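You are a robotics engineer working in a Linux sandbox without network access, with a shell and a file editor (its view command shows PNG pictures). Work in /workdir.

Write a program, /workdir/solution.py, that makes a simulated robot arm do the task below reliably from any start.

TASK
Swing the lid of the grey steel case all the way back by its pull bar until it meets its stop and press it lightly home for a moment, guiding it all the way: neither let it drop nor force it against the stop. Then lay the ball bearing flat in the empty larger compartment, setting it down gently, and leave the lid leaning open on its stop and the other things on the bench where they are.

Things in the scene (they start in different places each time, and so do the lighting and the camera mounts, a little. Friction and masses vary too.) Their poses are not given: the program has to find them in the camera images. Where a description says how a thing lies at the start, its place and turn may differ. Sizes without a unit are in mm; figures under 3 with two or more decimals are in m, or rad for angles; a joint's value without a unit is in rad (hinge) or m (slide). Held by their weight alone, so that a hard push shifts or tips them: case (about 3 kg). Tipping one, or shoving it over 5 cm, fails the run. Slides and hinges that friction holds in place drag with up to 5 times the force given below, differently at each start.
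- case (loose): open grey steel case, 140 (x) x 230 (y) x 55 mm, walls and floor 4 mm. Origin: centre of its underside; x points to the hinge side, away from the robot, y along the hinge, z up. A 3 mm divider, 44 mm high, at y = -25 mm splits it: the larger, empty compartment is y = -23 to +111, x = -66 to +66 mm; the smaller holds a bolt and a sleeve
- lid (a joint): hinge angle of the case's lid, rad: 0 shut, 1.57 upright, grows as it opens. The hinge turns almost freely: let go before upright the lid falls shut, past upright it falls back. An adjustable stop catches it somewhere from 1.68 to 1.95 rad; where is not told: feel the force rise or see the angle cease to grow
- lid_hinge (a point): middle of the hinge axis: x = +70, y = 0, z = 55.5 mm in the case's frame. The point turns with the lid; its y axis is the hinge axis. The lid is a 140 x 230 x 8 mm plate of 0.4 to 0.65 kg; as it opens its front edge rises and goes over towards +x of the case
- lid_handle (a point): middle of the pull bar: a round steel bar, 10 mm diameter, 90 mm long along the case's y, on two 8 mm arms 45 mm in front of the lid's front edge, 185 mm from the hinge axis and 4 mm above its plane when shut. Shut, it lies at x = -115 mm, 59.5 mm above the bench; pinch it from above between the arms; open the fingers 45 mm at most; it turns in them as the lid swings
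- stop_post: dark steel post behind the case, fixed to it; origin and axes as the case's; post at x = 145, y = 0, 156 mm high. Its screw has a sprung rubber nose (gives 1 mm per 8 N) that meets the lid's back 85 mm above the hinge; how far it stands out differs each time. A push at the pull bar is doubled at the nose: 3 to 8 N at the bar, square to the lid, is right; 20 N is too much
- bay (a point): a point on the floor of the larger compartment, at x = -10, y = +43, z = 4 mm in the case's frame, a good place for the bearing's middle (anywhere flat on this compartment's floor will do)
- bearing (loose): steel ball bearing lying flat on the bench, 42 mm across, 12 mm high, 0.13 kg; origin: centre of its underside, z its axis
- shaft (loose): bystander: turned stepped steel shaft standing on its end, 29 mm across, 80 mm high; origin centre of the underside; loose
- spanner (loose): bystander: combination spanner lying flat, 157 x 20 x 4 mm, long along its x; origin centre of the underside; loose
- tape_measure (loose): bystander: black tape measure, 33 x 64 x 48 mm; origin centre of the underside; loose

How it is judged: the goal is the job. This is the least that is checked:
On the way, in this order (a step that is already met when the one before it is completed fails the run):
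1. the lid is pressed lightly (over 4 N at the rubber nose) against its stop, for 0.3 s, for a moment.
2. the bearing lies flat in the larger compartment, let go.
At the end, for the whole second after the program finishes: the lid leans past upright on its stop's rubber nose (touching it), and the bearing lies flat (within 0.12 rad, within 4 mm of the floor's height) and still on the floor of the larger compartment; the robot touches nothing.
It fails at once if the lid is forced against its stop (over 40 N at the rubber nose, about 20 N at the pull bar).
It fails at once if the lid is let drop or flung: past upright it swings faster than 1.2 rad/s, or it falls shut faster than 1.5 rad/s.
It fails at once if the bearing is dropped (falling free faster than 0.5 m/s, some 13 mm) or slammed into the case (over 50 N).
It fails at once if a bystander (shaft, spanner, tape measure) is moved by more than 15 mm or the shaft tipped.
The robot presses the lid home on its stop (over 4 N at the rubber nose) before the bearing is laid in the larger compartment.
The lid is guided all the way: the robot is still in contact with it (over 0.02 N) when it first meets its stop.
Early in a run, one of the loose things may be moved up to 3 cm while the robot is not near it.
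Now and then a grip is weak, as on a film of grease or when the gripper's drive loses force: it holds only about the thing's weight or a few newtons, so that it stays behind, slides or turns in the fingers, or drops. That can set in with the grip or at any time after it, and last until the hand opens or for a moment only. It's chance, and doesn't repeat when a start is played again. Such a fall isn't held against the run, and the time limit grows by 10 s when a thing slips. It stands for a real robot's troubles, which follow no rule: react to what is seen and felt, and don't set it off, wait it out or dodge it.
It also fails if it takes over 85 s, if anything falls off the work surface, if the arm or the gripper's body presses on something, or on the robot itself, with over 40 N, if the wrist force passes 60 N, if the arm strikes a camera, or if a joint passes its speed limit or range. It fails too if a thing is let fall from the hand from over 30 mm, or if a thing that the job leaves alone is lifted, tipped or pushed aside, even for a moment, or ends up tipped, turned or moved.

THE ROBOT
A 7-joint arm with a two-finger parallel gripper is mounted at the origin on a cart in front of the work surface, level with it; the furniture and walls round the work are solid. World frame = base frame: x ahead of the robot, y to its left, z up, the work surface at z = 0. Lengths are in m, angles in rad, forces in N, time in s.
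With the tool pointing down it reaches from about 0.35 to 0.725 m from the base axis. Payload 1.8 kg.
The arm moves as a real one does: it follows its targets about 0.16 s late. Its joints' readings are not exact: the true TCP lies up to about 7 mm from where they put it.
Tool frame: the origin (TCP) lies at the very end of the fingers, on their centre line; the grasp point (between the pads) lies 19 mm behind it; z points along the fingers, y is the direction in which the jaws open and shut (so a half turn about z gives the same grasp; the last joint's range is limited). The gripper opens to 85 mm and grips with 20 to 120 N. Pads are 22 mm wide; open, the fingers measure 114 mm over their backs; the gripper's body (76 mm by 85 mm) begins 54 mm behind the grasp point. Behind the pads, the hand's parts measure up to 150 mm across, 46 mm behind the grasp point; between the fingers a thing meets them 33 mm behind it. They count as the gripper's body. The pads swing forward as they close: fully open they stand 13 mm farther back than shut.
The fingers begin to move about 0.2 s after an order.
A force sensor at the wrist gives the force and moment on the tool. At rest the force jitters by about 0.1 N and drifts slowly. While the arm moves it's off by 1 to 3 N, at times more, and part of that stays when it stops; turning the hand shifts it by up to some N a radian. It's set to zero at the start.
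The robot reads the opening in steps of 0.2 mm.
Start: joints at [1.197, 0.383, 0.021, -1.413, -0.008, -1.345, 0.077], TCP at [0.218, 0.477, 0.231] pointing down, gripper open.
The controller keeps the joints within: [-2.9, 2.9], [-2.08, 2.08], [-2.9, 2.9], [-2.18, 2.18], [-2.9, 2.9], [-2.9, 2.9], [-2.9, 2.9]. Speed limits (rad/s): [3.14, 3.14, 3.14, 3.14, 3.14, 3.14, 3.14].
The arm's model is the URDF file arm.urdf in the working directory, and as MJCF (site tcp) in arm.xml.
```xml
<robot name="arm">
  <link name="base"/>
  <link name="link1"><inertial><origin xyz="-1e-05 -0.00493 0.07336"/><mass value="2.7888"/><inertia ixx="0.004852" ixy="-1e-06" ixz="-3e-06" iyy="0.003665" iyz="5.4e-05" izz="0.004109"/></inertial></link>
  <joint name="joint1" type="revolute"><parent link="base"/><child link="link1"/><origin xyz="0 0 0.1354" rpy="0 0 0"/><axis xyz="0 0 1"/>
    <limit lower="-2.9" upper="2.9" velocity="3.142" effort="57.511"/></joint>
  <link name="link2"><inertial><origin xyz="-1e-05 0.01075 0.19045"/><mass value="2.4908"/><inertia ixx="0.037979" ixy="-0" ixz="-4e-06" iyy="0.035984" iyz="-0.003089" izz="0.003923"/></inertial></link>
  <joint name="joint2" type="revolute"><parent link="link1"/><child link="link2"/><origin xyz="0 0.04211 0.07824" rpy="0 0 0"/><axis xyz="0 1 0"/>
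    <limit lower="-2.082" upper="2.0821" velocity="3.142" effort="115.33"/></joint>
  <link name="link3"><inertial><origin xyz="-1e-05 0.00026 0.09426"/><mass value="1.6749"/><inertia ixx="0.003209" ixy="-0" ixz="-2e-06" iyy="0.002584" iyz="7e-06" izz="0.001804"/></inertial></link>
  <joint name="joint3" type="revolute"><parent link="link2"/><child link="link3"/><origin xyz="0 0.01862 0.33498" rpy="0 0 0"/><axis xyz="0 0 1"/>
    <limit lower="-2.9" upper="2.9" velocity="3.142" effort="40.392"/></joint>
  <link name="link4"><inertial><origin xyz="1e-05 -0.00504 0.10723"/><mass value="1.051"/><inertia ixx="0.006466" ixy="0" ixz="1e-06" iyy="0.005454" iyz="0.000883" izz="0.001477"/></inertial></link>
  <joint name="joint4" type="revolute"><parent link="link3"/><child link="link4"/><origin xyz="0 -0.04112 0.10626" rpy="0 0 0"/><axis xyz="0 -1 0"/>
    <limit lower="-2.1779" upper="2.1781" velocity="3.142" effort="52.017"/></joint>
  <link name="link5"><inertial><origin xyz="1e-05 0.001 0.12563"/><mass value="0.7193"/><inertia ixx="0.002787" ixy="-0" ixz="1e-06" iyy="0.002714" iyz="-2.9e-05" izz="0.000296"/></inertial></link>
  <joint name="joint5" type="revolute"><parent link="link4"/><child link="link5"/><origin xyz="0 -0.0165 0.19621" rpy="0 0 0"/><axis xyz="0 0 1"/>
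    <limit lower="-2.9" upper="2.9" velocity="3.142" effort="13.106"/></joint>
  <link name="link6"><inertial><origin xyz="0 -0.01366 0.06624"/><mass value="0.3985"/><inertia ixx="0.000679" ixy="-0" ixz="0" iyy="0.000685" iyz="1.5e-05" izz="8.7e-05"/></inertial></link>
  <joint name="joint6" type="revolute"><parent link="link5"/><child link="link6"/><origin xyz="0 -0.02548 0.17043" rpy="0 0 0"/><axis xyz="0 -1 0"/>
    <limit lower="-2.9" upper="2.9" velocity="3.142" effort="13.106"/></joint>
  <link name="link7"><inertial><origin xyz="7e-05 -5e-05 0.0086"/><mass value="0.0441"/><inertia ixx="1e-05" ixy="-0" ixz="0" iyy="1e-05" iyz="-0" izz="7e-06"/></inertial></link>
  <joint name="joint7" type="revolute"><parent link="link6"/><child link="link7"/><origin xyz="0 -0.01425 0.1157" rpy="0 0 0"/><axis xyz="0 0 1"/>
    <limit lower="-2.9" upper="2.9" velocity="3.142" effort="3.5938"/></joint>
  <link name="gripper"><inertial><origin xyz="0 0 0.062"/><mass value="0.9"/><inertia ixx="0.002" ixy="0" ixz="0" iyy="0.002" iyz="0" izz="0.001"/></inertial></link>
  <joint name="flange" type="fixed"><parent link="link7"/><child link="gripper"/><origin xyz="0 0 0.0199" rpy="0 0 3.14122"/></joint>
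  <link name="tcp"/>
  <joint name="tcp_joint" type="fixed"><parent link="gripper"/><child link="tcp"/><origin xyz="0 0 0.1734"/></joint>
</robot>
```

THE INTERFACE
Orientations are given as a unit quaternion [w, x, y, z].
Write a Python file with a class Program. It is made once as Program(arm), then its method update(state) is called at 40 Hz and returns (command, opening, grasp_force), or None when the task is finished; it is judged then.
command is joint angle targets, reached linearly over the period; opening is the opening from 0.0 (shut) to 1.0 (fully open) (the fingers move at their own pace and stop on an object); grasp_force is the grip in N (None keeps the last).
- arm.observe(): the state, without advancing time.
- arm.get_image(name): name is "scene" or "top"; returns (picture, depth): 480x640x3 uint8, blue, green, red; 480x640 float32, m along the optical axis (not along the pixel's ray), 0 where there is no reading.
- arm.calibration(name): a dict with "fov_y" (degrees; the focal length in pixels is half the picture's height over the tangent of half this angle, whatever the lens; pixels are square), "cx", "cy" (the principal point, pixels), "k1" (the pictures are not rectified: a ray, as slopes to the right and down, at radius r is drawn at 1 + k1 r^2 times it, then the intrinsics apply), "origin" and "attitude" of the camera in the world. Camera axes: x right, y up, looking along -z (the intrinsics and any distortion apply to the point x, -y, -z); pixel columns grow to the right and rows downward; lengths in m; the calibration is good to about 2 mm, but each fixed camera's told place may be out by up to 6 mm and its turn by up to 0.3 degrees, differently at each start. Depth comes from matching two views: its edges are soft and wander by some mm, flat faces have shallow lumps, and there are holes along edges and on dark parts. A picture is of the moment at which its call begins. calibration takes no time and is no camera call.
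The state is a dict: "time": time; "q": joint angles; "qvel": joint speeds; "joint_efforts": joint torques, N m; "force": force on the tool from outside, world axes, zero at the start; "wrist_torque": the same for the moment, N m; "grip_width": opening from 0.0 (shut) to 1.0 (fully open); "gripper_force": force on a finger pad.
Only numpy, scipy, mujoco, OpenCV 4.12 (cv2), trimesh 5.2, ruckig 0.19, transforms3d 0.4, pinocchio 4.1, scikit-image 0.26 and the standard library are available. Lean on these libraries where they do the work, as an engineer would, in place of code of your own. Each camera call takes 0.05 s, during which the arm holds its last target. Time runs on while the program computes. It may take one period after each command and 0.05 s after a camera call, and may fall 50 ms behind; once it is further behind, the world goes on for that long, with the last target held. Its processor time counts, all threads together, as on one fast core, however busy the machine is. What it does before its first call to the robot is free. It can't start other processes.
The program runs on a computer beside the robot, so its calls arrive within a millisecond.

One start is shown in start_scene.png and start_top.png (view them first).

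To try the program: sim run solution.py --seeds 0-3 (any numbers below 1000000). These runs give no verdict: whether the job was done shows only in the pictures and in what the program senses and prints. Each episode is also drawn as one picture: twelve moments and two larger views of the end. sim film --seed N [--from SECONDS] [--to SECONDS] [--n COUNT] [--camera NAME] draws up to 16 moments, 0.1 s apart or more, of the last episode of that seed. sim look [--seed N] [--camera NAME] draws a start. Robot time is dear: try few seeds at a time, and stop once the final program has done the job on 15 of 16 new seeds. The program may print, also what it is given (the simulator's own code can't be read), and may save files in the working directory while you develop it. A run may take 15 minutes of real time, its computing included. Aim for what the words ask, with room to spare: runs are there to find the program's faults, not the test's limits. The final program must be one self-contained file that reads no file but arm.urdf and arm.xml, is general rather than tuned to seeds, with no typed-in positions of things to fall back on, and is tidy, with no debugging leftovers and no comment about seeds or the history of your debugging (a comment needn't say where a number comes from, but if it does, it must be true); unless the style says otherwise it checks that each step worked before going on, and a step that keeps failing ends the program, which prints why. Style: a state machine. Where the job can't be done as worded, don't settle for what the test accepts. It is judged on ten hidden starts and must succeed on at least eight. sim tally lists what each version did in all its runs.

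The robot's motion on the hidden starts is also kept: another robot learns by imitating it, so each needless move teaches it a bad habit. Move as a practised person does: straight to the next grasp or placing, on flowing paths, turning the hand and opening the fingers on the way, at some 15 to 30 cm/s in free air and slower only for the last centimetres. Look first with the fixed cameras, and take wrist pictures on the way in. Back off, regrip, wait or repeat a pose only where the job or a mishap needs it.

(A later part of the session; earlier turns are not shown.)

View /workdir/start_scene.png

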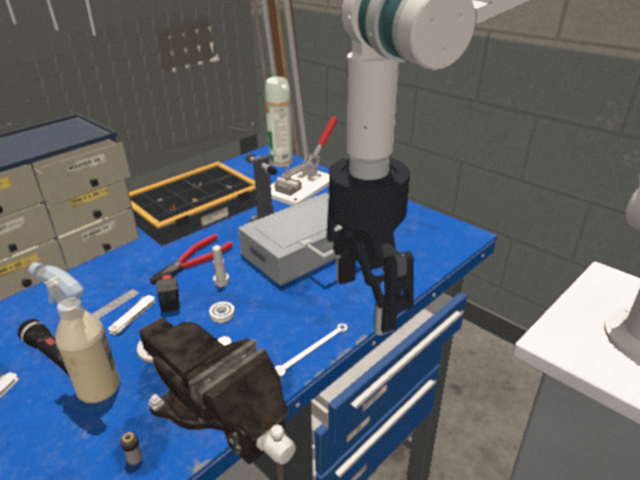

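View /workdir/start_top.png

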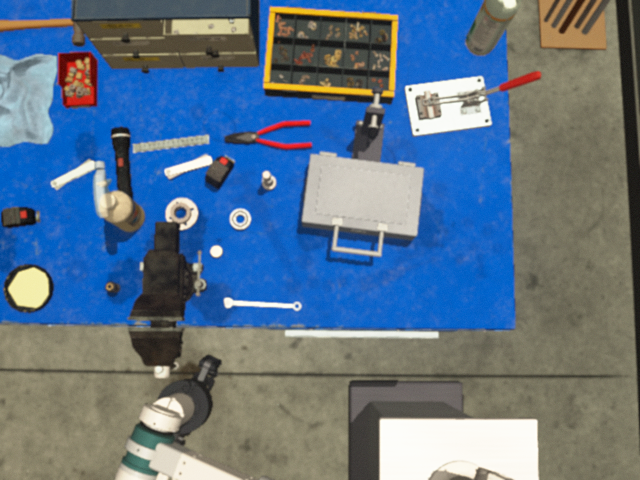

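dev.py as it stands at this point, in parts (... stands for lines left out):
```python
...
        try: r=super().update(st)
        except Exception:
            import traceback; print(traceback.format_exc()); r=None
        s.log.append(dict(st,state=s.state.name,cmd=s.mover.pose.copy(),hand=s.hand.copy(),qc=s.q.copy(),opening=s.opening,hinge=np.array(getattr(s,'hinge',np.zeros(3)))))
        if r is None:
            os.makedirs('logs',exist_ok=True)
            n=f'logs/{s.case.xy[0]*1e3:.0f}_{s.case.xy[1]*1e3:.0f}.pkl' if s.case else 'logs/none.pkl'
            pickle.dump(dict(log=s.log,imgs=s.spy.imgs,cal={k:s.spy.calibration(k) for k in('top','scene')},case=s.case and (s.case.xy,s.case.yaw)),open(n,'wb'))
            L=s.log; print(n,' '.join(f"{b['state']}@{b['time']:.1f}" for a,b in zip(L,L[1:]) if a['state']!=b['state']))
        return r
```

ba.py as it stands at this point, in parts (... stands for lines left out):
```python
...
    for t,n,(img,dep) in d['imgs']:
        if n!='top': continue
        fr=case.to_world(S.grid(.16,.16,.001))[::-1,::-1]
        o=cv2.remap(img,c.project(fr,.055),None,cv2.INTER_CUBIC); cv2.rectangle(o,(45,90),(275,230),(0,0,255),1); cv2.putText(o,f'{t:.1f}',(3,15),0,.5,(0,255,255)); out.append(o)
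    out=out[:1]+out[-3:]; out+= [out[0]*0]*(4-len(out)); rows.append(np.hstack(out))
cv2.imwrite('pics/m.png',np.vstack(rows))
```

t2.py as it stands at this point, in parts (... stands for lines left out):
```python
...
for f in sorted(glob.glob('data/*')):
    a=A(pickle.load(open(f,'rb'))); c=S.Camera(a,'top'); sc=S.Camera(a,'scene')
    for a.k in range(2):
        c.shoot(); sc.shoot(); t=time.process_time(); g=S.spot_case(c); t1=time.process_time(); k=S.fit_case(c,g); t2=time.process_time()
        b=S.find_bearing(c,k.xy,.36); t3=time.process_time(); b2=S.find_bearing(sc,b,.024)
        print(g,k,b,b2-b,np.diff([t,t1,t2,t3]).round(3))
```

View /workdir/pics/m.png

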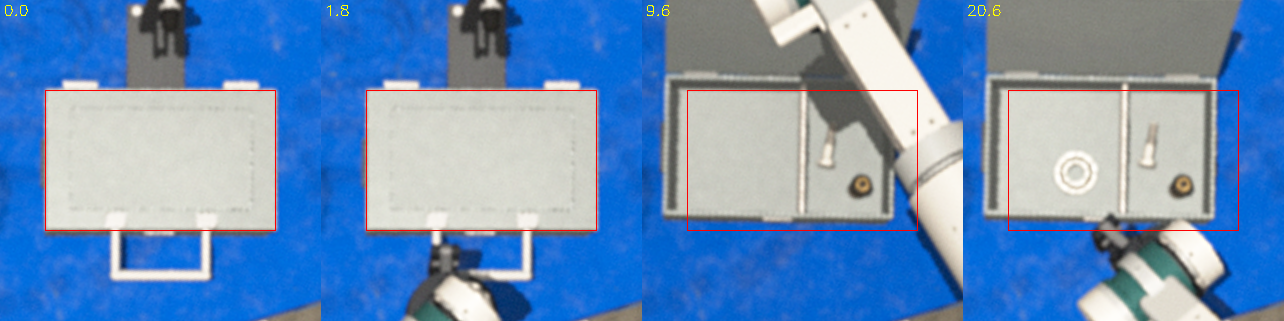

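```bash
cd /workdir; sim film --seed 0 --from 1.5 --to 6 --n 16 --camera top
```

View /workdir/pics/part_4_0.png

```text
picture: /workdir/pics/part_4_0.png
```

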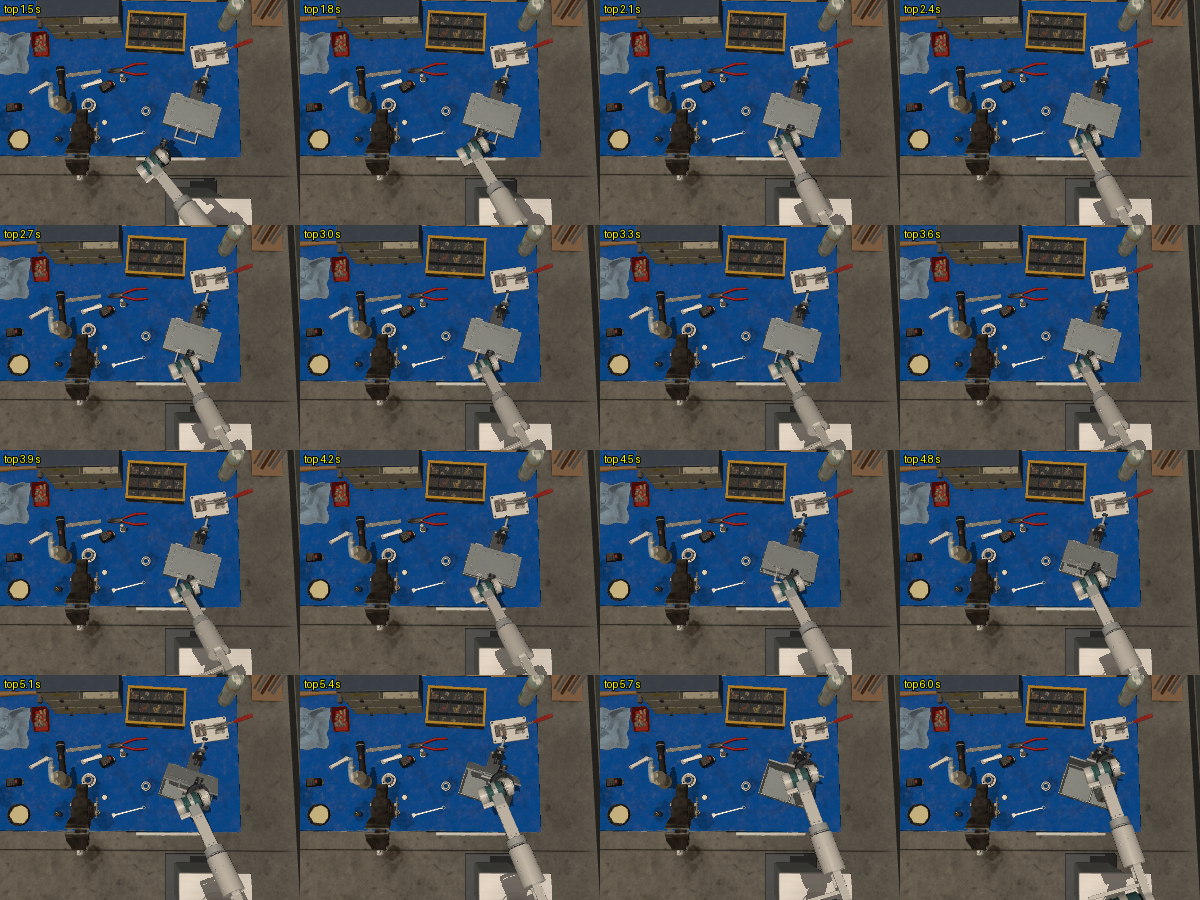

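```bash
cd /workdir; rm pics/part*; for p in "1.8 3.4" "4.2 4.5" "4.7 4.9" "5.1 5.4" "6 9"; do set -- $p; sim film --seed 0 --from $1 --to $2 --n 2 --camera top; done; python - <<'E'
import cv2,glob,numpy as np
T=[]
for f in sorted(glob.glob('pics/part*')):
    im=cv2.imread(f)
    for k in (0,600):
        a=cv2.resize(im[120:310,k+300:k+470],None,fx=2,fy=2,interpolation=cv2.INTER_CUBIC); a[:16,:80]=im[:16,k:k+80]
        for x in (54,220): a[:,x]=(0,0,255)
        for y in (40,250): a[y]=(0,0,255)
        T.append(a)
cv2.imwrite('pics/m.png',np.vstack([np.hstack(T[:5]),np.hstack(T[5:])]))
E
```

View /workdir/pics/m.png

```text
picture: /workdir/pics/part_0_0.png
picture: /workdir/pics/part_1_0.png
picture: /workdir/pics/part_2_0.png
picture: /workdir/pics/part_3_0.png
picture: /workdir/pics/part_4_0.png
```

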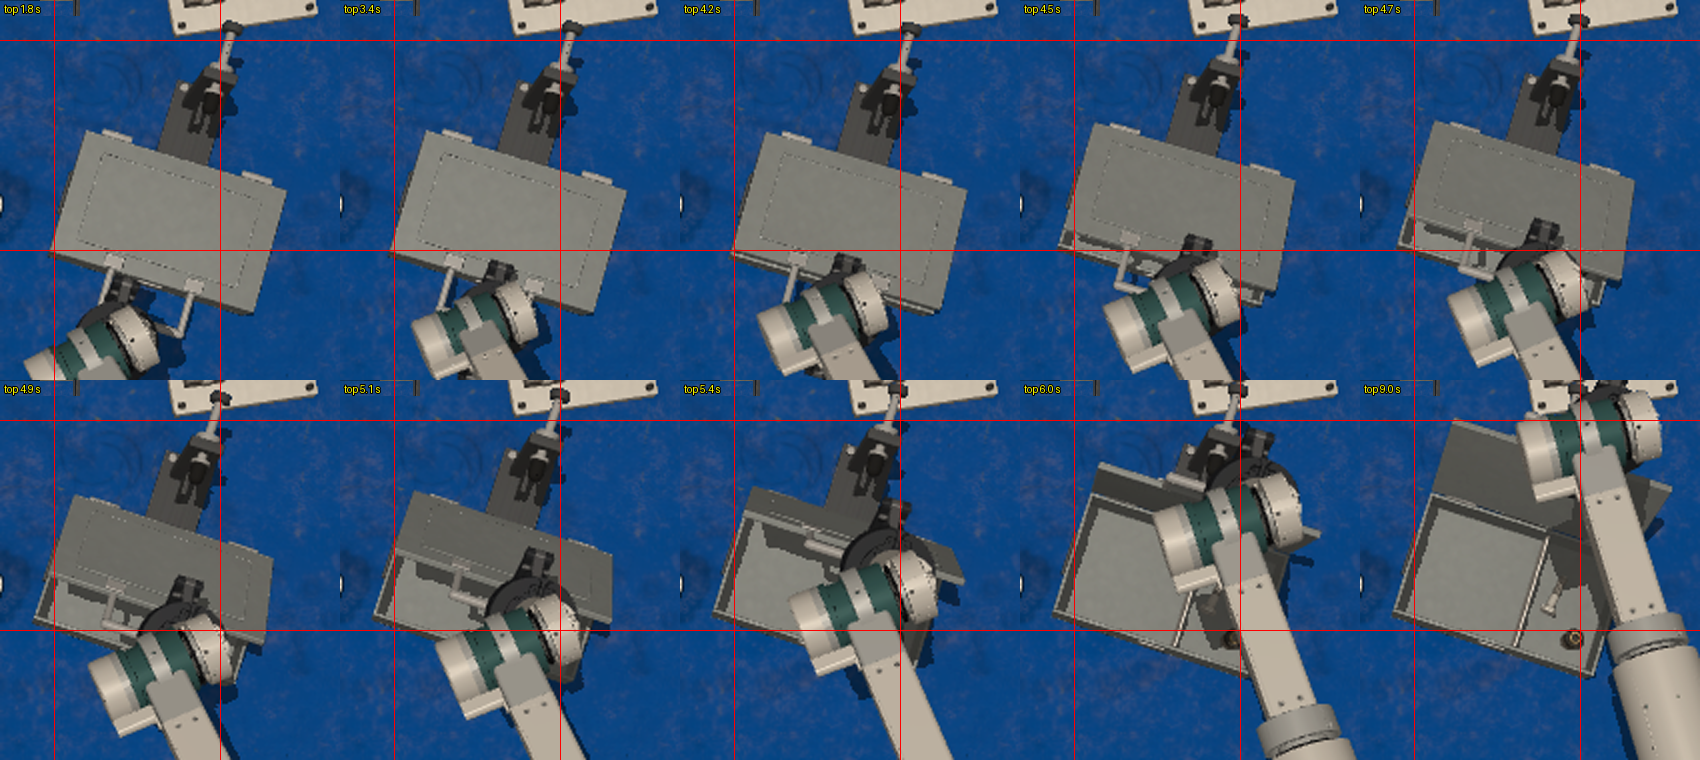

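```bash
cd /workdir; cat > solution.py <<'E'
"""Open the steel case against its stop, then lay the ball bearing in it.

The job is a state machine (see Program). Each state is a generator that yields
once per control period and returns the next state.

A hand pose is the vector (x, y, z, yaw, tilt): the grasp point between the pads,
the heading of the jaw axis, and the lean of the fingers towards that heading.
"""
from collections import Counter, deque
from dataclasses import dataclass
from enum import Enum, auto

import cv2
import mujoco
import numpy as np
import ruckig
from scipy import ndimage, optimize
from scipy.spatial.transform import Rotation

DT = 0.025
X, Y, Z, YAW, TILT = range(5)

# Robot
MAX_OPENING = 0.085
TIP = 0.019                    # grasp point to the end of the shut fingers
WRIST = 0.290                  # grasp point to the wrist's bend
EASY_REACH = 0.68              # of the wrist; farther out, the hand leans
ARM_LAG = 0.175

# Case, in its own frame
CASE_HALF = np.array([0.070, 0.115])
WALL_TOP, LID_TOP, FLOOR_Z = 0.055, 0.0635, 0.004
HINGE_X, HINGE_Z = 0.070, 0.0555
BAR_X, BAR_Z, BAR_DIAMETER = -0.115, 0.0595, 0.010
BAR_RADIUS = float(np.hypot(HINGE_X - BAR_X, BAR_Z - HINGE_Z))
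BAR_PHASE = float(np.arctan2(BAR_Z - HINGE_Z, HINGE_X - BAR_X))
FIRST_STOP, LAST_STOP = 1.68, 1.95
BAY_CENTRE, BAY_HALF = np.array([0.0, 0.044]), np.array([0.066, 0.067])
BAY_SPOT = np.array([-0.005, 0.044])

# Bearing
BEARING_RADIUS, BEARING_HEIGHT = 0.021, 0.012

# Motion and touch
FREE_SPEED = 0.28
BLEND = 0.35                   # seconds by which one stroke overlaps the next
BAR_OPENING, BAR_GRIP = 0.040, 20.0
BEARING_OPENING, BEARING_GRIP = 0.070, 50.0
RELEASE_OPENING = 0.053
PINCH_Z = BAR_Z - 0.002
HOVER_Z = PINCH_Z + 0.048      # fingertips clear of the shut lid
CARRY_Z = 0.108                # fingertips clear of the case's walls and the things nearby
CREEP_RATE = 0.12              # rad/s of the lid while feeling for the stop
PRESS_FORCE = 4.8              # at the bar
MAX_TRIES = 4


def heading(yaw):
    return np.array([np.cos(yaw), np.sin(yaw)])


def turn(yaw):
    c, s = heading(yaw)
    return np.array([[c, -s], [s, c]])


def pad_setback(opening):
    """Roughly how far the pads stand behind their shut position."""
    return 0.013 * (opening / MAX_OPENING) ** 2.6


@dataclass
class Case:
    xy: np.ndarray
    yaw: float

    def to_world(self, local):
        return self.xy + np.asarray(local) @ turn(self.yaw).T

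    def to_local(self, world):
        return (np.asarray(world) - self.xy) @ turn(self.yaw)

    @property
    def bar(self):
        return self.to_world([BAR_X, 0])

    def in_bay(self, world):
        return (np.abs(self.to_local(world) - BAY_CENTRE) < BAY_HALF).all(axis=-1)


# ---------------------------------------------------------------- perception

class Camera:
    """A fixed camera and its latest picture."""

    STRIDE = 2                 # pixels between the points of a cloud

    def __init__(self, arm, name):
        self.arm, self.name = arm, name
        cal = arm.calibration(name)
        self.focal = 240 / np.tan(np.radians(cal["fov_y"]) / 2)
        self.centre = np.array([cal["cx"], cal["cy"]])
        self.k1 = cal["k1"]
        self.origin = np.asarray(cal["origin"], float)
        self.axes = Rotation.from_quat(cal["attitude"], scalar_first=True).as_matrix() * [1, -1, -1]
        pixels = np.mgrid[0:480:self.STRIDE, 0:640:self.STRIDE][::-1].transpose(1, 2, 0).astype(float)
        matrix = np.array([[self.focal, 0, cal["cx"]], [0, self.focal, cal["cy"]], [0, 0, 1]])
        slopes = cv2.undistortPoints(pixels.reshape(-1, 1, 2), matrix, np.array([self.k1, 0, 0, 0]))
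        self.rays = np.dstack([slopes.reshape(pixels.shape), np.ones(pixels.shape[:2])]) @ self.axes.T

    def shoot(self):
        self.picture, self.depth = self.arm.get_image(self.name)
        self.red = self.picture[..., 2].astype(np.float32)     # bright steel stands out in it
        self.grey = self.red - self.picture[..., 0]            # any steel stands out from the blue bench

    def sample(self, channel, xy, z):
        """A channel's values at a 2-D array of world points."""
        local = (xy - self.origin[:2]) @ self.axes[:2] + np.multiply.outer(z - self.origin[2], self.axes[2])
        slopes = local[..., :2] / local[..., 2:]
        slopes *= 1 + self.k1 * (slopes ** 2).sum(-1, keepdims=True)
        pixels = (slopes * self.focal + self.centre).astype(np.float32)
        return cv2.remap(channel, pixels, None, cv2.INTER_LINEAR, borderMode=cv2.BORDER_REPLICATE)

    def cloud(self):
        """World points, depth scaled to put the bench at z = 0; NaN for the bench and for holes."""
        depth = cv2.medianBlur(self.depth, 5)[::self.STRIDE, ::self.STRIDE]
        colour = self.picture[::self.STRIDE, ::self.STRIDE].astype(np.float32)
        bench = (colour[..., 0] > 1.8 * colour[..., 2] + 15) & (depth > 0)
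        scale = np.median(-self.origin[2] / self.rays[bench, 2] / depth[bench])
        points = self.origin + self.rays * (depth * scale)[..., None]
        points[bench | (depth == 0)] = np.nan
        return points


def grid(half_x, half_y, pitch):
    xs, ys = (np.arange(-round(h / pitch), round(h / pitch) + 1) * pitch for h in (half_x, half_y))
    return np.dstack(np.meshgrid(xs, ys, indexing="ij"))


def spot_case(camera):
    """Rough pose of the shut case: the lid-sized rectangle at lid height. None if there is none."""
    points = camera.cloud()
    level = np.abs(points[..., Z] - LID_TOP) < 0.02
    labels, count = ndimage.label(ndimage.binary_opening(ndimage.binary_closing(level), np.ones((5, 5))))
    best, least = None, 0.06
    for label in range(1, count + 1):
        xy = points[(labels == label) & level][:, :2].astype(np.float32)
        if len(xy) < 200:
            continue
        centre, sides, degrees = cv2.minAreaRect(xy)
        misfit = np.abs(np.sort(sides) - 2 * CASE_HALF).sum()
        if misfit < least:
            yaw = np.radians(degrees) + (np.pi / 2 if sides[0] > sides[1] else 0)
            best, least = Case(np.array(centre), (yaw + np.pi / 2) % np.pi - np.pi / 2), misfit
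    return best


def silhouette(eye, shut):
    """Points on the case's outline against the bench, with their heights and outward normals.

    A wall that faces the eye (given in the case's frame) ends at the bench, any other at its top.
    """
    top = LID_TOP if shut else WALL_TOP
    rows = []
    for side in (-1, 1):
        z = 0 if side * eye[Y] > CASE_HALF[Y] else top
        rows += [(x, side * CASE_HALF[Y], z, 0, side) for x in np.linspace(-0.062, 0.062, 30)]
        if shut or side < 0:
            z = 0 if side * eye[X] > CASE_HALF[X] else top
            rows += [(side * CASE_HALF[X], y, z, side, 0) for y in np.linspace(-0.105, 0.105, 36)]
        if shut:
            rows += [(BAR_X + side * BAR_DIAMETER / 2, y, BAR_Z, side, 0) for y in np.linspace(-0.035, 0.035, 14)]
    rows = np.array(rows)
    return rows[:, :2], rows[:, 2], rows[:, 3:]


def fit_case(camera, guess, shut):
    """Fit the case's outline to the picture within 4 cm of a guess. None if it is not there."""
    points, heights, normals = silhouette(guess.to_local(camera.origin[:2]), shut)

    def contrast(pose, reach):
        inner, outer = camera.sample(
            camera.grey, Case(pose[:2], pose[2]).to_world([points - reach * normals, points + reach * normals]),
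            heights)
        return inner - outer

    pitch, margin = 0.003, 14
    frame = grid(0.01 - BAR_X + margin * pitch, 0.01 + CASE_HALF[Y] + margin * pitch, pitch)
    template = np.zeros(np.array(frame.shape[:2]) - 2 * margin, np.float32)
    for sign in (1, -1):
        cells = np.round((points - sign * 0.005 * normals) / pitch).astype(int) + np.array(template.shape) // 2
        np.add.at(template, tuple(cells.T), sign)
    found = []
    for yaw in guess.yaw + np.linspace(-0.16, 0.16, 9):
        turned = Case(guess.xy, yaw)
        view = camera.sample(camera.grey, turned.to_world(frame), WALL_TOP)
        _, peak, _, (col, row) = cv2.minMaxLoc(cv2.matchTemplate(view, template, cv2.TM_CCORR))
        found.append((peak, *turned.to_world((np.array([row, col]) - margin) * pitch), yaw))
    start = np.array(max(found)[1:])
    simplex = start + np.vstack([np.zeros(3), np.diag([0.002, 0.002, 0.02])])
    pose = optimize.minimize(lambda p: -contrast(p, 0.003).mean(), start, method="Nelder-Mead",
                             options=dict(initial_simplex=simplex, xatol=3e-4, fatol=0.3, maxfev=70)).x
    seen = contrast(pose, 0.005) > 50
    shares = [seen[normals[:, axis] != 0].mean() for axis in (X, Y)]
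    print('fit', shut, pose.round(4), np.round(shares, 2)) #DEV
    return Case(pose[:2], pose[2]) if min(shares) > 0.25 else None


def lid_is_open(camera, case):
    """Whether more of the larger compartment's floor shows than of a lid over it."""
    points = camera.cloud()
    heights = points[case.in_bay(points[..., :2])][:, Z]
    return (heights < 0.025).sum() > (np.abs(heights - LID_TOP) < 0.02).sum()


def find_bearing(camera, centre, reach, base=0.0, least_match=0.75):
    """Centre of the best bearing-sized bright ring within reach of a point, or None."""
    pitch, half = 0.0015, 0.030
    radius = np.linalg.norm(grid(half, half, pitch), axis=-1)
    ring = cv2.GaussianBlur(((radius > 0.008) & (radius < BEARING_RADIUS)).astype(np.float32), None, 1)
    frame = centre + grid(reach + half, reach + half, pitch)
    view = camera.sample(camera.red, frame, base + BEARING_HEIGHT)
    score = cv2.matchTemplate(view, ring, cv2.TM_CCOEFF_NORMED)
    peak = score.max()
    print('ring', camera.name, round(peak, 2)) #DEV
    if peak < least_match:
        return None
    summits, _ = ndimage.label(score > peak - 0.05)
    cell = ndimage.center_of_mass(score - (peak - 0.05), summits, summits.flat[score.argmax()])
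    return frame[0, 0] + half + np.array(cell) * pitch


def neighbours(camera, bearing):
    """Points of the things that stand round the bearing."""
    points = camera.cloud()
    distance = np.linalg.norm(points[..., :2] - bearing, axis=-1)
    return points[(distance > BEARING_RADIUS + 0.007) & (distance < 0.16) & (points[..., Z] < 0.22)]


def hand_clearance(obstacles, xy, yaw):
    """Least gap between obstacle points and the hand standing open on the bench."""
    along, across = np.abs((obstacles[:, :2] - xy) @ turn(yaw)).T
    height = obstacles[:, Z] + 0.01
    half_along = BEARING_OPENING / 2 + np.interp(height, [0.02, 0.06], [0.012, 0.036])
    half_across = np.interp(height, [0.03, 0.06, 0.075], [0.012, 0.020, 0.040])
    gaps = np.c_[along - half_along, across - half_across]
    return (np.linalg.norm(np.maximum(gaps, 0), axis=1) + np.minimum(gaps.max(1), 0)).min(initial=1.0)


# -------------------------------------------------------------------- motion

class Kinematics:
    POINTING_DOWN = np.array([[0, 1, 0], [1, 0, 0], [0, 0, -1.0]])

    def __init__(self):
        self.model = mujoco.MjModel.from_xml_path("arm.xml")
        self.model.site("tcp").pos[Z] -= TIP
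        self.data = mujoco.MjData(self.model)
        self.limits = self.model.jnt_range.T * 0.98

    def frame(self, q):
        self.data.qpos[:] = q
        mujoco.mj_kinematics(self.model, self.data)
        return self.data.site_xpos[0].copy(), self.data.site_xmat[0].reshape(3, 3).copy()

    def pose(self, q):
        position, axes = self.frame(q)
        yaw = np.arctan2(axes[Y, Y], axes[X, Y])
        return np.r_[position, yaw, np.arcsin(axes[:2, Z] @ heading(yaw))]

    def solve(self, pose, q):
        """Damped least squares from q, easing the upper arm's roll towards zero."""
        wanted = Rotation.from_euler("ZY", [pose[YAW], -pose[TILT]]).as_matrix() @ self.POINTING_DOWN
        q = q.copy()
        q[2] *= 0.98
        jacobian = np.zeros((6, 7))
        for _ in range(3):
            position, axes = self.frame(q)
            error = np.r_[pose[:3] - position, Rotation.from_matrix(wanted @ axes.T).as_rotvec()]
            mujoco.mj_comPos(self.model, self.data)
            mujoco.mj_jacSite(self.model, self.data, jacobian[:3], jacobian[3:], 0)
            q += jacobian.T @ np.linalg.solve(jacobian @ jacobian.T + 1e-4 * np.eye(6), error)
        return np.clip(q, *self.limits)


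def profile(length, speed, acceleration, end_speed=0.0):
    """Distance covered at each period of a jerk-limited move from rest."""
    request, trajectory = ruckig.InputParameter(1), ruckig.Trajectory(1)
    request.target_position, request.target_velocity = [length], [end_speed]
    request.max_velocity, request.max_acceleration = [speed], [acceleration]
    request.max_jerk = [2 * np.pi * acceleration]      # round limits can make Ruckig's cases degenerate
    ruckig.Ruckig(1).calculate(request, trajectory)
    times = np.r_[np.arange(0, trajectory.duration, DT), trajectory.duration]
    return np.array([trajectory.at_time(t)[0][0] for t in times])


class Mover:
    """The commanded hand pose, a sum of straight strokes. Overlapping strokes round their corner."""

    def __init__(self, pose):
        self.pose = pose
        self.strokes = []

    @property
    def goal(self):
        return self.pose + sum(sum(stroke) for stroke in self.strokes)

    @property
    def time_left(self):
        return DT * max(map(len, self.strokes), default=0)

    def go(self, goal, speed=FREE_SPEED):
        change = goal - self.goal
        length = max(np.linalg.norm(change[:3]), 0.2 * np.abs(change[3:]).max())
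        if length > 1e-4:
            self.strokes.append(deque(np.outer(np.diff(profile(length, speed, 0.9)) / length, change)))

    def go_to_height(self, z, speed=FREE_SPEED):
        goal = self.goal
        goal[Z] = z
        self.go(goal, speed)

    def halt(self):
        self.strokes = []

    def advance(self):
        self.pose = self.pose + sum(stroke.popleft() for stroke in self.strokes)
        self.strokes = [stroke for stroke in self.strokes if stroke]


def give(force, deadband, gain):
    """Distance to move in one period for a force beyond a deadband (gain in m/s per N)."""
    return DT * gain * np.clip(force - np.clip(force, -deadband, deadband), -25, 25)


# ------------------------------------------------------------- state machine

class State(Enum):
    SURVEY = auto()
    REACH_BAR = auto()
    PINCH_BAR = auto()
    SWING_LID = auto()
    FEEL_STOP = auto()
    PRESS_HOME = auto()
    RELEASE_BAR = auto()
    REACH_BEARING = auto()
    GRASP_BEARING = auto()
    CARRY_BEARING = auto()
    SET_DOWN = auto()
    WITHDRAW = auto()
    VERIFY = auto()
    RECOVER_BAR = auto()
    RECOVER_BEARING = auto()
    DONE = auto()


class GiveUp(Exception):
    """The job cannot go on; the message says why."""


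class Program:
    def __init__(self, arm):
        self.kinematics = Kinematics()
        self.top, self.scene = Camera(arm, "top"), Camera(arm, "scene")
        self.q = np.array(arm.observe()["q"])
        self.mover = Mover(self.kinematics.pose(self.q))
        self.opening, self.grip = MAX_OPENING, BAR_GRIP
        self.forces = deque(maxlen=8)

        # Places, as the top camera sees them
        self.case = self.bearing = self.obstacles = None
        self.to_scene = np.zeros(2)            # add to get the scene camera's view of a place
        self.to_arm = np.zeros(2)              # add to get the arm's

        # The lid, as the arm feels it
        self.hinge = self.rest = None          # centre of the hand's arc; force reading with no load
        self.angle = self.lean = 0.0           # commanded lid angle; the hand's tilt once upright
        self.pinch = None                      # opening that holds the bar; None if only pushing it
        self.pushes = deque(maxlen=28)
        self.free_push = 0.0                   # push that it takes to move the lid short of its stop

        self.grasp_z = None                    # hand height with the bearing held on the bench
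        self.tries = Counter()
        self.state = State.SURVEY
        self.machine = self.run()

    def update(self, state):
        self.time = state["time"]
        self.hand = self.kinematics.pose(state["q"])
        self.width = state["grip_width"] * MAX_OPENING
        self.pad_force = state["gripper_force"]
        self.forces.append(np.array(state["force"]))
        try:
            next(self.machine)
        except StopIteration:
            return None
        except GiveUp as reason:
            print(f"Stopped in {self.state.name} at {self.time:.1f} s: {reason}")
            return None
        self.mover.advance()
        self.q = self.kinematics.solve(self.mover.pose, self.q)
        return self.q, self.opening / MAX_OPENING, self.grip

    def run(self):
        handlers = {
            State.SURVEY: self.survey,
            State.REACH_BAR: self.reach_bar,
            State.PINCH_BAR: self.pinch_bar,
            State.SWING_LID: self.swing_lid,
            State.FEEL_STOP: self.feel_stop,
            State.PRESS_HOME: self.press_home,
            State.RELEASE_BAR: self.release_bar,
            State.REACH_BEARING: self.reach_bearing,
            State.GRASP_BEARING: self.grasp_bearing,
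            State.CARRY_BEARING: self.carry_bearing,
            State.SET_DOWN: self.set_down,
            State.WITHDRAW: self.withdraw,
            State.VERIFY: self.verify,
            State.RECOVER_BAR: self.recover_bar,
            State.RECOVER_BEARING: self.recover_bearing,
        }
        while self.state is not State.DONE:
            self.state = yield from handlers[self.state]()
        print(f"Done at {self.time:.1f} s")

    # General helpers

    def retry(self, state, reason):
        """Note a mishap and name the state that deals with it, unless it keeps happening."""
        self.tries[state] += 1
        if self.tries[state] >= MAX_TRIES:
            raise GiveUp(f"{reason} (try {self.tries[state]})")
        print(f"{self.time:.1f} s, {self.state.name}: {reason}")
        return state

    def force(self, samples=2):
        return np.mean(list(self.forces)[-samples:], axis=0)

    def above(self, xy, z, yaw):
        """Hand pose, fingers down, at a place seen by the top camera."""
        return np.r_[xy + self.to_arm, z, yaw, 0.0]

    def wait(self, seconds, until=lambda: False):
        """Let time pass; True as soon as `until` holds."""
        for _ in range(round(seconds / DT)):
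            if until():
                return True
            yield
        return False

    def travel(self, lead=0.0, unless=lambda: False):
        """Run until the strokes have `lead` seconds left; False if `unless` cut in first."""
        while self.mover.time_left > lead:
            if unless():
                return False
            yield
        return True

    def touch_down(self, lowest, speed, unless=lambda: False):
        """Finish the strokes under way and creep on down. Returns the height of contact, or None."""
        lifts = deque([self.force(8)[Z]] * 14, maxlen=14)
        height = None
        while self.mover.pose[Z] > lowest and not unless():
            lifts.append(self.force(2)[Z])
            if lifts[-1] - np.median(lifts) > (5.0 if self.mover.strokes else 2.5):
                height = self.hand[Z]
                break
            self.mover.pose[Z] -= speed * DT
            yield
        self.mover.halt()
        return height

    # Helpers for the lid

    def lid_axes(self, angle):
        """Unit vectors from the hinge to the bar, and along the bar's way as the lid opens."""
        c, s = heading(angle + BAR_PHASE)
        back = heading(self.case.yaw)
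        return np.r_[-c * back, s], np.r_[s * back, c]

    def hand_angle(self):
        """The lid's angle, going by where the hand is."""
        spoke = self.hand[:3] - self.hinge
        return np.arctan2(spoke[Z], -spoke[:2] @ heading(self.case.yaw)) - BAR_PHASE

    def on_arc(self, angle):
        tilt = self.lean * np.sin(np.clip(angle, 0, np.pi / 2)) ** 2
        return np.r_[self.hinge + BAR_RADIUS * self.lid_axes(angle)[0], self.case.yaw, tilt]

    def guide_lid(self, angle):
        """Command the hand to a lid angle, shifting the arc to relieve the forces that don't turn the lid.

        Returns the size of those forces.
        """
        radial, forward = self.lid_axes(self.hand_angle())
        load = self.force() - self.rest
        self.pushes.append(-load @ forward)
        across = np.array([radial, np.cross(radial, forward)])
        if self.pinch is not None:
            self.hinge += give(across @ load, 2.0, 0.0012) @ across
            self.opening = self.pinch if self.pad_force > 0.25 * BAR_GRIP else 0.0
        self.angle = angle
        self.mover.pose = self.on_arc(angle)
        return np.linalg.norm(across @ load)

    def stop_felt(self, rise):
        """Whether the push on the bar has just risen by so much over its earlier level."""
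        self.free_push = np.median(list(self.pushes)[:12])
        return self.pushes[-1] - self.free_push > rise

    def bar_lost(self):
        return self.pinch is not None and self.width < 0.4 * BAR_DIAMETER

    def lift_off_bar(self):
        """Start to draw the fingers back along their own line."""
        tilt = self.mover.goal[TILT]
        back = np.r_[-np.sin(tilt) * heading(self.case.yaw), np.cos(tilt), 0, 0]
        self.mover.go(self.mover.goal + 0.06 * back)

    # Helpers for the bearing

    def bearing_lost(self):
        return self.width < 1.5 * BEARING_RADIUS

    def look_for_bearing(self):
        """Find the bearing on the bench, and its neighbours, in the top camera's latest picture."""
        seen = find_bearing(self.top, self.bearing, 0.06)
        if seen is None:
            seen = find_bearing(self.top, self.case.xy, 0.45)
        if seen is not None:
            self.bearing, self.obstacles = seen, neighbours(self.top, seen)
        return seen is not None

    def bay_yaw(self, near):
        """The compartment's diagonal nearest a heading: the hand has most room along it."""
        diagonal = self.case.yaw + np.pi / 4
        return diagonal + np.pi / 2 * np.round((near - diagonal) / (np.pi / 2))

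    def grasp_yaw(self):
        """Jaw heading at the bearing that clears its neighbours and needs little turning."""
        now = self.mover.goal[YAW]
        yaws = self.case.yaw + np.radians(np.arange(-90, 91, 15))
        gaps = np.array([hand_clearance(self.obstacles, self.bearing, yaw) for yaw in yaws])
        turning = np.abs(yaws - now) + 1.5 * np.abs(yaws - self.bay_yaw(yaws))
        best = np.argmax(np.minimum(gaps, 0.025) - 0.004 * turning)
        print('yaw', np.degrees(yaws[best] - self.case.yaw).round(), gaps[best].round(4)) #DEV
        return yaws[best]

    # States

    def survey(self):
        """Find the case and the bearing, and split the two cameras' disagreement."""
        yield
        self.top.shoot()
        guess = spot_case(self.top)
        self.case = guess and fit_case(self.top, guess, shut=True)
        if self.case is None:
            return self.retry(State.SURVEY, "cannot see the shut case")
        self.bearing = find_bearing(self.top, self.case.xy, 0.45)
        if self.bearing is None:
            return self.retry(State.SURVEY, "cannot see the bearing")
        self.scene.shoot()
        from_side = find_bearing(self.scene, self.bearing, 0.024, least_match=0.6)
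        if from_side is not None:
            self.to_scene = from_side - self.bearing
            self.to_arm = self.to_scene / 2
        print('bearing', self.bearing.round(4), self.to_arm.round(4)) #DEV
        return State.REACH_BAR

    def reach_bar(self):
        """Come in over the bar, check that the case is still there, and straddle the bar."""
        self.opening, self.grip = BAR_OPENING, BAR_GRIP
        self.mover.go(self.above(self.case.bar, HOVER_Z, self.case.yaw))
        yield from self.travel(lead=BLEND)
        self.mover.go_to_height(PINCH_Z, speed=0.07)
        yield from self.wait(BLEND)
        self.top.shoot()
        case = fit_case(self.top, self.case, shut=True)
        if case is None:
            return self.retry(State.RECOVER_BAR, "cannot see the shut case")
        if np.linalg.norm(case.bar - self.case.bar) > 0.004:
            self.case = case
            self.mover.halt()
            return self.retry(State.REACH_BAR, "the case has moved")
        rest = self.force(8)[Z]
        if not (yield from self.travel(unless=lambda: self.force()[Z] - rest > 6)):
            self.tries[State.PINCH_BAR] += 1
            strikes = self.tries[State.PINCH_BAR]      # aim short of the bar, then beyond it, by turns
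            self.to_arm += heading(self.case.yaw) * 0.008 * strikes * (-1) ** strikes
            return self.retry(State.RECOVER_BAR, "a finger struck the case")
        return State.PINCH_BAR

    def pinch_bar(self):
        """Close on the bar, letting it centre the hand. That places the hinge in the arm's frame."""
        self.rest = self.force(6)
        for _ in range(round(1.2 / DT)):
            self.opening = max(self.opening - 0.07 * DT, BAR_DIAMETER - 0.0015)
            if self.pad_force > 0.6 * BAR_GRIP and self.width < BAR_DIAMETER + 0.002:
                break
            yield
        if self.pad_force < 0.2 or self.width > BAR_DIAMETER + 0.003:
            return self.retry(State.RECOVER_BAR, "the bar is not between the pads")
        self.pinch = min(self.width - 0.0002, BAR_DIAMETER - 0.0008)
        jaw = heading(self.case.yaw)
        centring = jaw * ((self.hand - self.mover.pose)[:2] @ jaw)
        print('centred', round(centring @ jaw, 4), round(self.width, 4)) #DEV
        self.to_arm += centring
        self.hinge = self.mover.pose[:3] + np.r_[centring, 0] - BAR_RADIUS * self.lid_axes(0)[0]
        farthest = np.linalg.norm((self.hinge + BAR_RADIUS * self.lid_axes(LAST_STOP)[0])[:2])
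        self.lean = np.clip((farthest - EASY_REACH) / WRIST, 0, 0.45)
        return State.SWING_LID

    def swing_lid(self):
        """Carry the bar round the hinge, more slowly if it binds, to a creep short of the earliest stop."""
        angles = profile(FIRST_STOP - 0.07, 0.9, 2.0, end_speed=CREEP_RATE)
        progress, deadline = 0.0, self.time + 12
        while progress < len(angles) - 1:
            strain = self.guide_lid(np.interp(progress, range(len(angles)), angles))
            progress += np.interp(strain, [5, 14], [1, 0])
            yield
            if self.bar_lost():
                return self.retry(State.RECOVER_BAR, "the bar slipped from the fingers")
            if self.angle > FIRST_STOP - 0.25 and self.stop_felt(6.0):
                return State.PRESS_HOME
            if self.time > deadline or self.pushes[-1] > 25:
                raise GiveUp("the lid binds")
        return State.FEEL_STOP

    def feel_stop(self):
        """Creep on until the push on the bar rises."""
        while self.angle < LAST_STOP + 0.2:
            self.guide_lid(self.angle + CREEP_RATE * DT)
            yield
            if self.bar_lost():
                return self.retry(State.RECOVER_BAR, "the bar slipped from the fingers")
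            if self.stop_felt(2.2):
                return State.PRESS_HOME
        raise GiveUp("felt no stop")

    def press_home(self):
        """Hold a light press while the lid stands still against its stop."""
        print('stop', round(self.hand_angle(), 3), round(self.free_push, 2), 'lean', round(self.lean, 2)) #DEV
        pressed = deque(maxlen=round(0.6 / DT))
        for tick in range(round(4 / DT)):
            push = np.mean(list(self.pushes)[-2:]) - self.free_push
            self.guide_lid(self.angle + give(PRESS_FORCE - push, 0.5, 0.0015) / BAR_RADIUS)
            yield
            if self.bar_lost():
                return self.retry(State.RECOVER_BAR, "the bar slipped from the fingers")
            if push < 1.0 and tick * DT > ARM_LAG:
                return State.FEEL_STOP
            if push < PRESS_FORCE - 1.4:
                pressed.clear()
            pressed.append(self.hand_angle())
            if len(pressed) == pressed.maxlen and np.ptp(pressed) < 0.015:
                return State.RELEASE_BAR
        raise GiveUp("could not hold a light press on the stop")

    def release_bar(self):
        """Let the rubber nose unload slowly, open, and draw the fingers off the bar."""
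        for angle in self.angle - profile(max(self.angle - self.hand_angle(), 0) + 0.008, 0.15, 2.0):
            self.guide_lid(angle)
            yield
        if self.pinch is not None:
            self.opening = BAR_OPENING
        yield
        self.top.shoot()
        if not self.look_for_bearing():
            raise GiveUp("cannot see the bearing")
        if self.pinch is not None and not (yield from self.wait(1.5, lambda: self.width > 1.5 * BAR_DIAMETER)):
            raise GiveUp("the fingers do not open")
        self.lift_off_bar()
        yield from self.travel(lead=BLEND)
        return State.REACH_BEARING

    def reach_bearing(self):
        """Cross to the bearing and feel for the bench on both sides of it."""
        yaw = self.grasp_yaw()
        start = self.mover.goal[Z]
        self.mover.go(self.above(self.bearing, start, yaw))
        yield from self.wait(BLEND)
        self.opening = BEARING_OPENING
        yield from self.travel(lead=0.7 if start > 2 * CARRY_Z else 0.15)
        tip = TIP - pad_setback(BEARING_OPENING)
        self.mover.go_to_height(tip + 0.014)
        yield from self.travel(lead=0.2)
        height = yield from self.touch_down(tip - 0.015, 0.018)
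        if height is None or height > tip + 0.010:
            return self.retry(State.RECOVER_BEARING, "the fingers did not come down beside the bearing")
        print('bench', round(height - tip, 4)) #DEV
        self.grasp_z = height + pad_setback(BEARING_OPENING) - pad_setback(2 * BEARING_RADIUS) + 0.0025
        return State.GRASP_BEARING

    def grasp_bearing(self):
        """Close, rising so that the pads swing forward just clear of the bench. Meanwhile check the case."""
        self.mover.pose[Z] = self.hand[Z]
        self.mover.go_to_height(self.grasp_z)
        yield from self.wait(0.1)
        self.opening, self.grip = 0.0, BEARING_GRIP
        yield from self.travel()
        self.top.shoot()
        self.case = fit_case(self.top, self.case, shut=False) or self.case
        if not lid_is_open(self.top, self.case):
            raise GiveUp("the lid has not stayed open")
        yield from self.wait(0.7, lambda: self.pad_force > 0.6 * BEARING_GRIP)
        if abs(self.width - 2 * BEARING_RADIUS) > 0.006:
            return self.retry(State.RECOVER_BEARING, "the bearing is not between the pads")
        return State.CARRY_BEARING

    def carry_bearing(self):
        """Lift the bearing over the case's wall."""
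        self.mover.go_to_height(CARRY_Z)
        held = yield from self.travel(BLEND, unless=self.bearing_lost)
        if held:
            yaw = self.bay_yaw(self.mover.goal[YAW])
            self.mover.go(self.above(self.case.to_world(BAY_SPOT), CARRY_Z, yaw), speed=0.24)
            held = yield from self.travel(BLEND, unless=self.bearing_lost)
        if not held:
            return self.retry(State.RECOVER_BEARING, "the bearing slipped from the fingers")
        return State.SET_DOWN

    def set_down(self):
        """Lower the bearing until the floor carries it, and let go."""
        floor = self.grasp_z + FLOOR_Z
        self.mover.go_to_height(floor + 0.011, speed=0.16)
        yield from self.travel(0.3, unless=self.bearing_lost)
        height = yield from self.touch_down(floor - 0.012, 0.012, unless=self.bearing_lost)
        if self.bearing_lost():
            return self.retry(State.RECOVER_BEARING, "the bearing slipped from the fingers")
        if height is None:
            raise GiveUp("felt no floor under the bearing")
        print('floor', round(height - floor, 4)) #DEV
        self.mover.pose[Z] = height
        self.opening = RELEASE_OPENING
        if not (yield from self.wait(1.5, lambda: self.width > 2 * BEARING_RADIUS + 0.002)):
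            raise GiveUp("the fingers do not open")
        return State.WITHDRAW

    def withdraw(self):
        """Rise and draw back, out of the top camera's view of the compartment."""
        self.mover.go_to_height(CARRY_Z + 0.02)
        yield from self.travel(lead=BLEND)
        self.mover.go(self.above(self.case.to_world([-0.08, -0.06]), CARRY_Z + 0.02, self.mover.goal[YAW]))
        yield from self.travel()
        yield from self.wait(ARM_LAG)
        return State.VERIFY

    def verify(self):
        """See that the lid is open and the bearing lies in the compartment; else fetch it again."""
        yield
        self.top.shoot()
        self.case = fit_case(self.top, self.case, shut=False) or self.case
        if not lid_is_open(self.top, self.case):
            raise GiveUp("the lid has not stayed open")
        seen = find_bearing(self.top, self.case.to_world(BAY_CENTRE), 0.06, FLOOR_Z, least_match=0.5)
        if seen is not None and self.case.in_bay(seen):
            print('placed', (self.case.to_local(seen) - BAY_SPOT).round(4)) #DEV
            return State.DONE
        if self.look_for_bearing() and (np.abs(self.case.to_local(self.bearing)) > CASE_HALF).any():
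            return self.retry(State.REACH_BEARING, "the bearing is on the bench")
        return self.retry(State.VERIFY, "cannot see the bearing lying flat in the compartment or on the bench")

    def recover_bar(self):
        """Let go and see where the lid is. If it has fallen open, press it home with shut fingers."""
        self.mover.halt()
        self.opening, self.pinch = BAR_OPENING, None
        yield from self.wait(0.3)
        self.top.shoot()
        if not lid_is_open(self.top, self.case) or self.angle < FIRST_STOP - 0.3:
            self.angle = 0.0
            self.mover.go_to_height(max(self.mover.pose[Z], HOVER_Z))
            yield from self.travel(lead=0.15)
            return State.REACH_BAR
        self.lift_off_bar()
        yield from self.travel(lead=BLEND)
        self.opening, self.angle = 0.0, FIRST_STOP - 0.18
        front = self.on_arc(self.angle) - [0, 0, 0.01, 0, 0]
        self.hinge[Z] -= 0.01
        self.mover.go(np.r_[front[:2], self.mover.goal[Z], front[3:]])
        yield from self.travel(lead=0.15)
        self.mover.go(front, speed=0.1)
        yield from self.travel()
        self.rest = self.force(8)
        self.pushes.extend([0.0] * self.pushes.maxlen)
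        return State.FEEL_STOP

    def recover_bearing(self):
        """Rise empty-handed. If the bearing has stayed behind go straight back, else look from above."""
        self.mover.halt()
        self.opening = RELEASE_OPENING if self.case.in_bay(self.hand[:2]) else BEARING_OPENING
        yield from self.wait(0.3)
        self.mover.go_to_height(CARRY_Z)
        yield from self.travel()
        self.scene.shoot()
        seen = find_bearing(self.scene, self.bearing + self.to_scene, 0.03, least_match=0.68)
        if seen is None:
            return State.WITHDRAW
        self.bearing = seen - self.to_scene
        return State.REACH_BEARING
E
sed -i 's/S.fit_case(c,g)/S.fit_case(c,g,True)/; s/,.36)/,.45)/; s/range(2)/range(1)/' t2.py; python t2.py
sed -i "s/n=f'logs.*/n=f'logs\/{s.first}.pkl'/; s/case=s.case and (s.case.xy,s.case.yaw)/case=s.case0/" dev.py
python - <<'E'
s=open('/workdir/dev.py').read()
s=s.replace("        s.log.append(","        if s.case and not hasattr(s,'first'): s.first=f'{s.case.xy[0]*1e3:.0f}_{s.case.xy[1]*1e3:.0f}'; s.case0=(s.case.xy.copy(),s.case.yaw)\n        s.log.append(")
open('/workdir/dev.py','w').write(s)
s=open('/workdir/ba.py').read()
s=s.replace("o=cv2.remap(img,c.project(fr,.055),None,cv2.INTER_CUBIC)","o=c.sample(img,fr,.055)")
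open('/workdir/ba.py','w').write(s)
E
rm logs/*; sim run dev.py --seeds 0-3
```

```text
fit True [0.5747 0.1598 0.0517] [0.76 1.  ]
ring top 0.92
ring scene 0.84
Case(xy=array([0.57746327, 0.15865554]), yaw=np.float64(0.0680633400855366)) Case(xy=array([0.57469037, 0.15983381]), yaw=np.float64(0.05173299739136472)) [0.56286819 0.35350868] [0.00189478 0.00713644] [0.009 0.016 0.05 ]
fit True [0.5195 0.1421 0.2695] [0.78 1.  ]
ring top 0.93
ring scene 0.8
Case(xy=array([0.52407718, 0.14266042]), yaw=np.float64(0.23320955454882175)) Case(xy=array([0.51949657, 0.14214727]), yaw=np.float64(0.26947430400268035)) [0.5179609  0.36315846] [ 0.00167637 -0.00168405] [0.007 0.015 0.033]
fit True [ 0.5142  0.1066 -0.2909] [0.75 1.  ]
ring top 0.92
ring scene 0.8
Case(xy=array([0.51489025, 0.10586374]), yaw=np.float64(-0.3172469343268176)) Case(xy=array([0.51424257, 0.10657046]), yaw=np.float64(-0.29085493479388863)) [0.53831073 0.30897964] [-0.01152394 -0.00015755] [0.007 0.014 0.032]
fit True [ 0.5261  0.0743 -0.2441] [0.77 1.  ]
ring top 0.92
ring scene 0.78
Case(xy=array([0.52965313, 0.07038458]), yaw=np.float64(-0.24077799205071848)) Case(xy=array([0.52606833, 0.07432308]), yaw=np.float64(-0.24413312473691556)) [0.54121179 0.41969772] [-0.01501497  0.00949272] [0.007 0.014 0.038]
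fit True [ 0.5416  0.2064 -0.0757] [0.77 1.  ]
ring top 0.93
ring scene 0.85
Case(xy=array([0.54094994, 0.20495763]), yaw=np.float64(-0.11593805489550935)) Case(xy=array([0.5415786 , 0.20639041]), yaw=np.float64(-0.07570132454565134)) [0.5378049  0.44475169] [0.00398653 0.00082694] [0.007 0.014 0.037]
fit True [ 0.5653  0.1356 -0.1313] [0.79 1.  ]
ring top 0.93
ring scene 0.84
Case(xy=array([0.56667542, 0.13382697]), yaw=np.float64(-0.14073408201496473)) Case(xy=array([0.56531112, 0.13558552]), yaw=np.float64(-0.1312656810089764)) [0.59572536 0.31854217] [0.00630462 0.00205367] [0.007 0.015 0.037]
seed 0: ran (20.77 s, 0.05 s of it while the program computed)
  peaks (forces smoothed over 0.04 s; joint_speed as a share of its limit): {'wrist_N': 11.78, 'joint_speed': 0.31}
  printed:
    fit True [ 0.5143  0.1066 -0.2927] [0.76 1.  ]
    ring top 0.92
    ring scene 0.8
    bearing [0.5383 0.309 ] [-0.0058 -0.0001]
    fit True [ 0.5146  0.1065 -0.291 ] [0.43 1.  ]
    centred 0.0043 0.0093
    stop 1.944 1.02 lean 0.0
    ring top 0.93
    yaw -30.0 0.0269
    bench 0.0044
    fit False [ 0.526   0.1207 -0.2994] [1.   0.97]
    floor -0.0021
    fit False [ 0.5258  0.1225 -0.3139] [0.58 0.72]
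    ring top 0.81
    placed [-0.001   0.0031]
    Done at 19.4 s
    logs/514_107.pkl REACH_BAR@0.0 PINCH_BAR@2.8 SWING_LID@3.4 FEEL_STOP@6.5 PRESS_HOME@9.5 RELEASE_BAR@10.1 REACH_BEARING@11.2 GRASP_BEARING@13.9 CARRY_BEARING@14.5 SET_DOWN@15.7 WITHDRAW@17.7 VERIFY@19.4 DONE@19.4
seed 1: stopped at 11.21 s: the force at the wrist passed 60 N (11.21 s)
  peaks (forces smoothed over 0.04 s; joint_speed as a share of its limit): {'wrist_N': 62.61, 'joint_speed': 0.46}
  printed:
    fit True [0.5195 0.142  0.2696] [0.78 1.  ]
    ring top 0.92
    ring scene 0.8
    bearing [0.518  0.3631] [ 0.0008 -0.0008]
    fit True [0.5195 0.1421 0.269 ] [0.42 1.  ]
    centred 0.0025 0.0093
    stop 1.694 5.24 lean 0.01
    ring top 0.89
    yaw -45.0 0.046
    11.2 s, REACH_BEARING: the fingers did not come down beside the bearing
seed 2: ran (21.1 s, 0.05 s of it while the program computed)
  peaks (forces smoothed over 0.04 s; joint_speed as a share of its limit): {'wrist_N': 10.46, 'joint_speed': 0.36}
  printed:
    fit True [ 0.5261  0.0743 -0.2438] [0.77 1.  ]
    ring top 0.92
    ring scene 0.78
    bearing [0.5412 0.4197] [-0.0075  0.0047]
    fit True [ 0.5264  0.0742 -0.2446] [0.38 1.  ]
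    centred 0.0045 0.0093
    stop 1.853 0.4 lean 0.0
    ring top 0.92
    yaw -60.0 0.0279
    bench 0.005
    fit False [ 0.5267  0.0749 -0.2397] [1. 1.]
    floor -0.0028
    fit False [ 0.5264  0.0758 -0.2507] [0.64 0.7 ]
    ring top 0.72
    placed [-0.0045  0.0078]
    Done at 19.8 s
    logs/526_74.pkl REACH_BAR@0.0 PINCH_BAR@2.9 SWING_LID@3.5 FEEL_STOP@6.3 PRESS_HOME@8.5 RELEASE_BAR@9.2 REACH_BEARING@10.2 GRASP_BEARING@13.4 CARRY_BEARING@14.0 SET_DOWN@15.9 WITHDRAW@18.1 VERIFY@19.7 DONE@19.8
seed 3: ran (22.72 s)
  peaks (forces smoothed over 0.04 s; joint_speed as a share of its limit): {'wrist_N': 9.12, 'joint_speed': 0.44}
  printed:
    fit True [0.5747 0.1599 0.051 ] [0.76 1.  ]
    ring top 0.92
    ring scene 0.84
    bearing [0.5629 0.3535] [0.0009 0.0036]
    fit True [0.5751 0.1598 0.0492] [0.35 1.  ]
    centred 0.0015 0.0093
    4.6 s, SWING_LID: the bar slipped from the fingers
    fit True [0.5543 0.1599 0.0564] [0.28 1.  ]
    5.8 s, REACH_BAR: the case has moved
    fit True [0.5542 0.1598 0.0579] [0.35 1.  ]
    centred -0.0004 0.0093
    stop 1.754 1.01 lean 0.13
    ring top 0.93
    yaw -45.0 0.0249
    bench 0.0048
    fit False [0.556  0.1596 0.0661] [1. 1.]
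    floor -0.0024
    fit False [0.556  0.1603 0.0635] [0.58 0.75]
    ring top 0.86
    placed [-0.0002  0.0036]
    Done at 21.4 s
    logs/575_160.pkl REACH_BAR@0.0 PINCH_BAR@2.8 SWING_LID@3.5 RECOVER_BAR@4.6 REACH_BAR@4.9 PINCH_BAR@7.0 SWING_LID@7.7 FEEL_STOP@10.2 PRESS_HOME@11.7 RELEASE_BAR@12.3 REACH_BEARING@13.3 GRASP_BEARING@15.8 CARRY_BEARING@16.4 SET_DOWN@17.6 WITHDRAW@19.7 VERIFY@21.4 DONE@21.4
seed 0 drawn, picture: /workdir/pics/film_13_0.png
seed 1 drawn, picture: /workdir/pics/film_13_1.png
seed 2 drawn, picture: /workdir/pics/film_13_2.png
seed 3 drawn, picture: /workdir/pics/film_13_3.png
4 run
```

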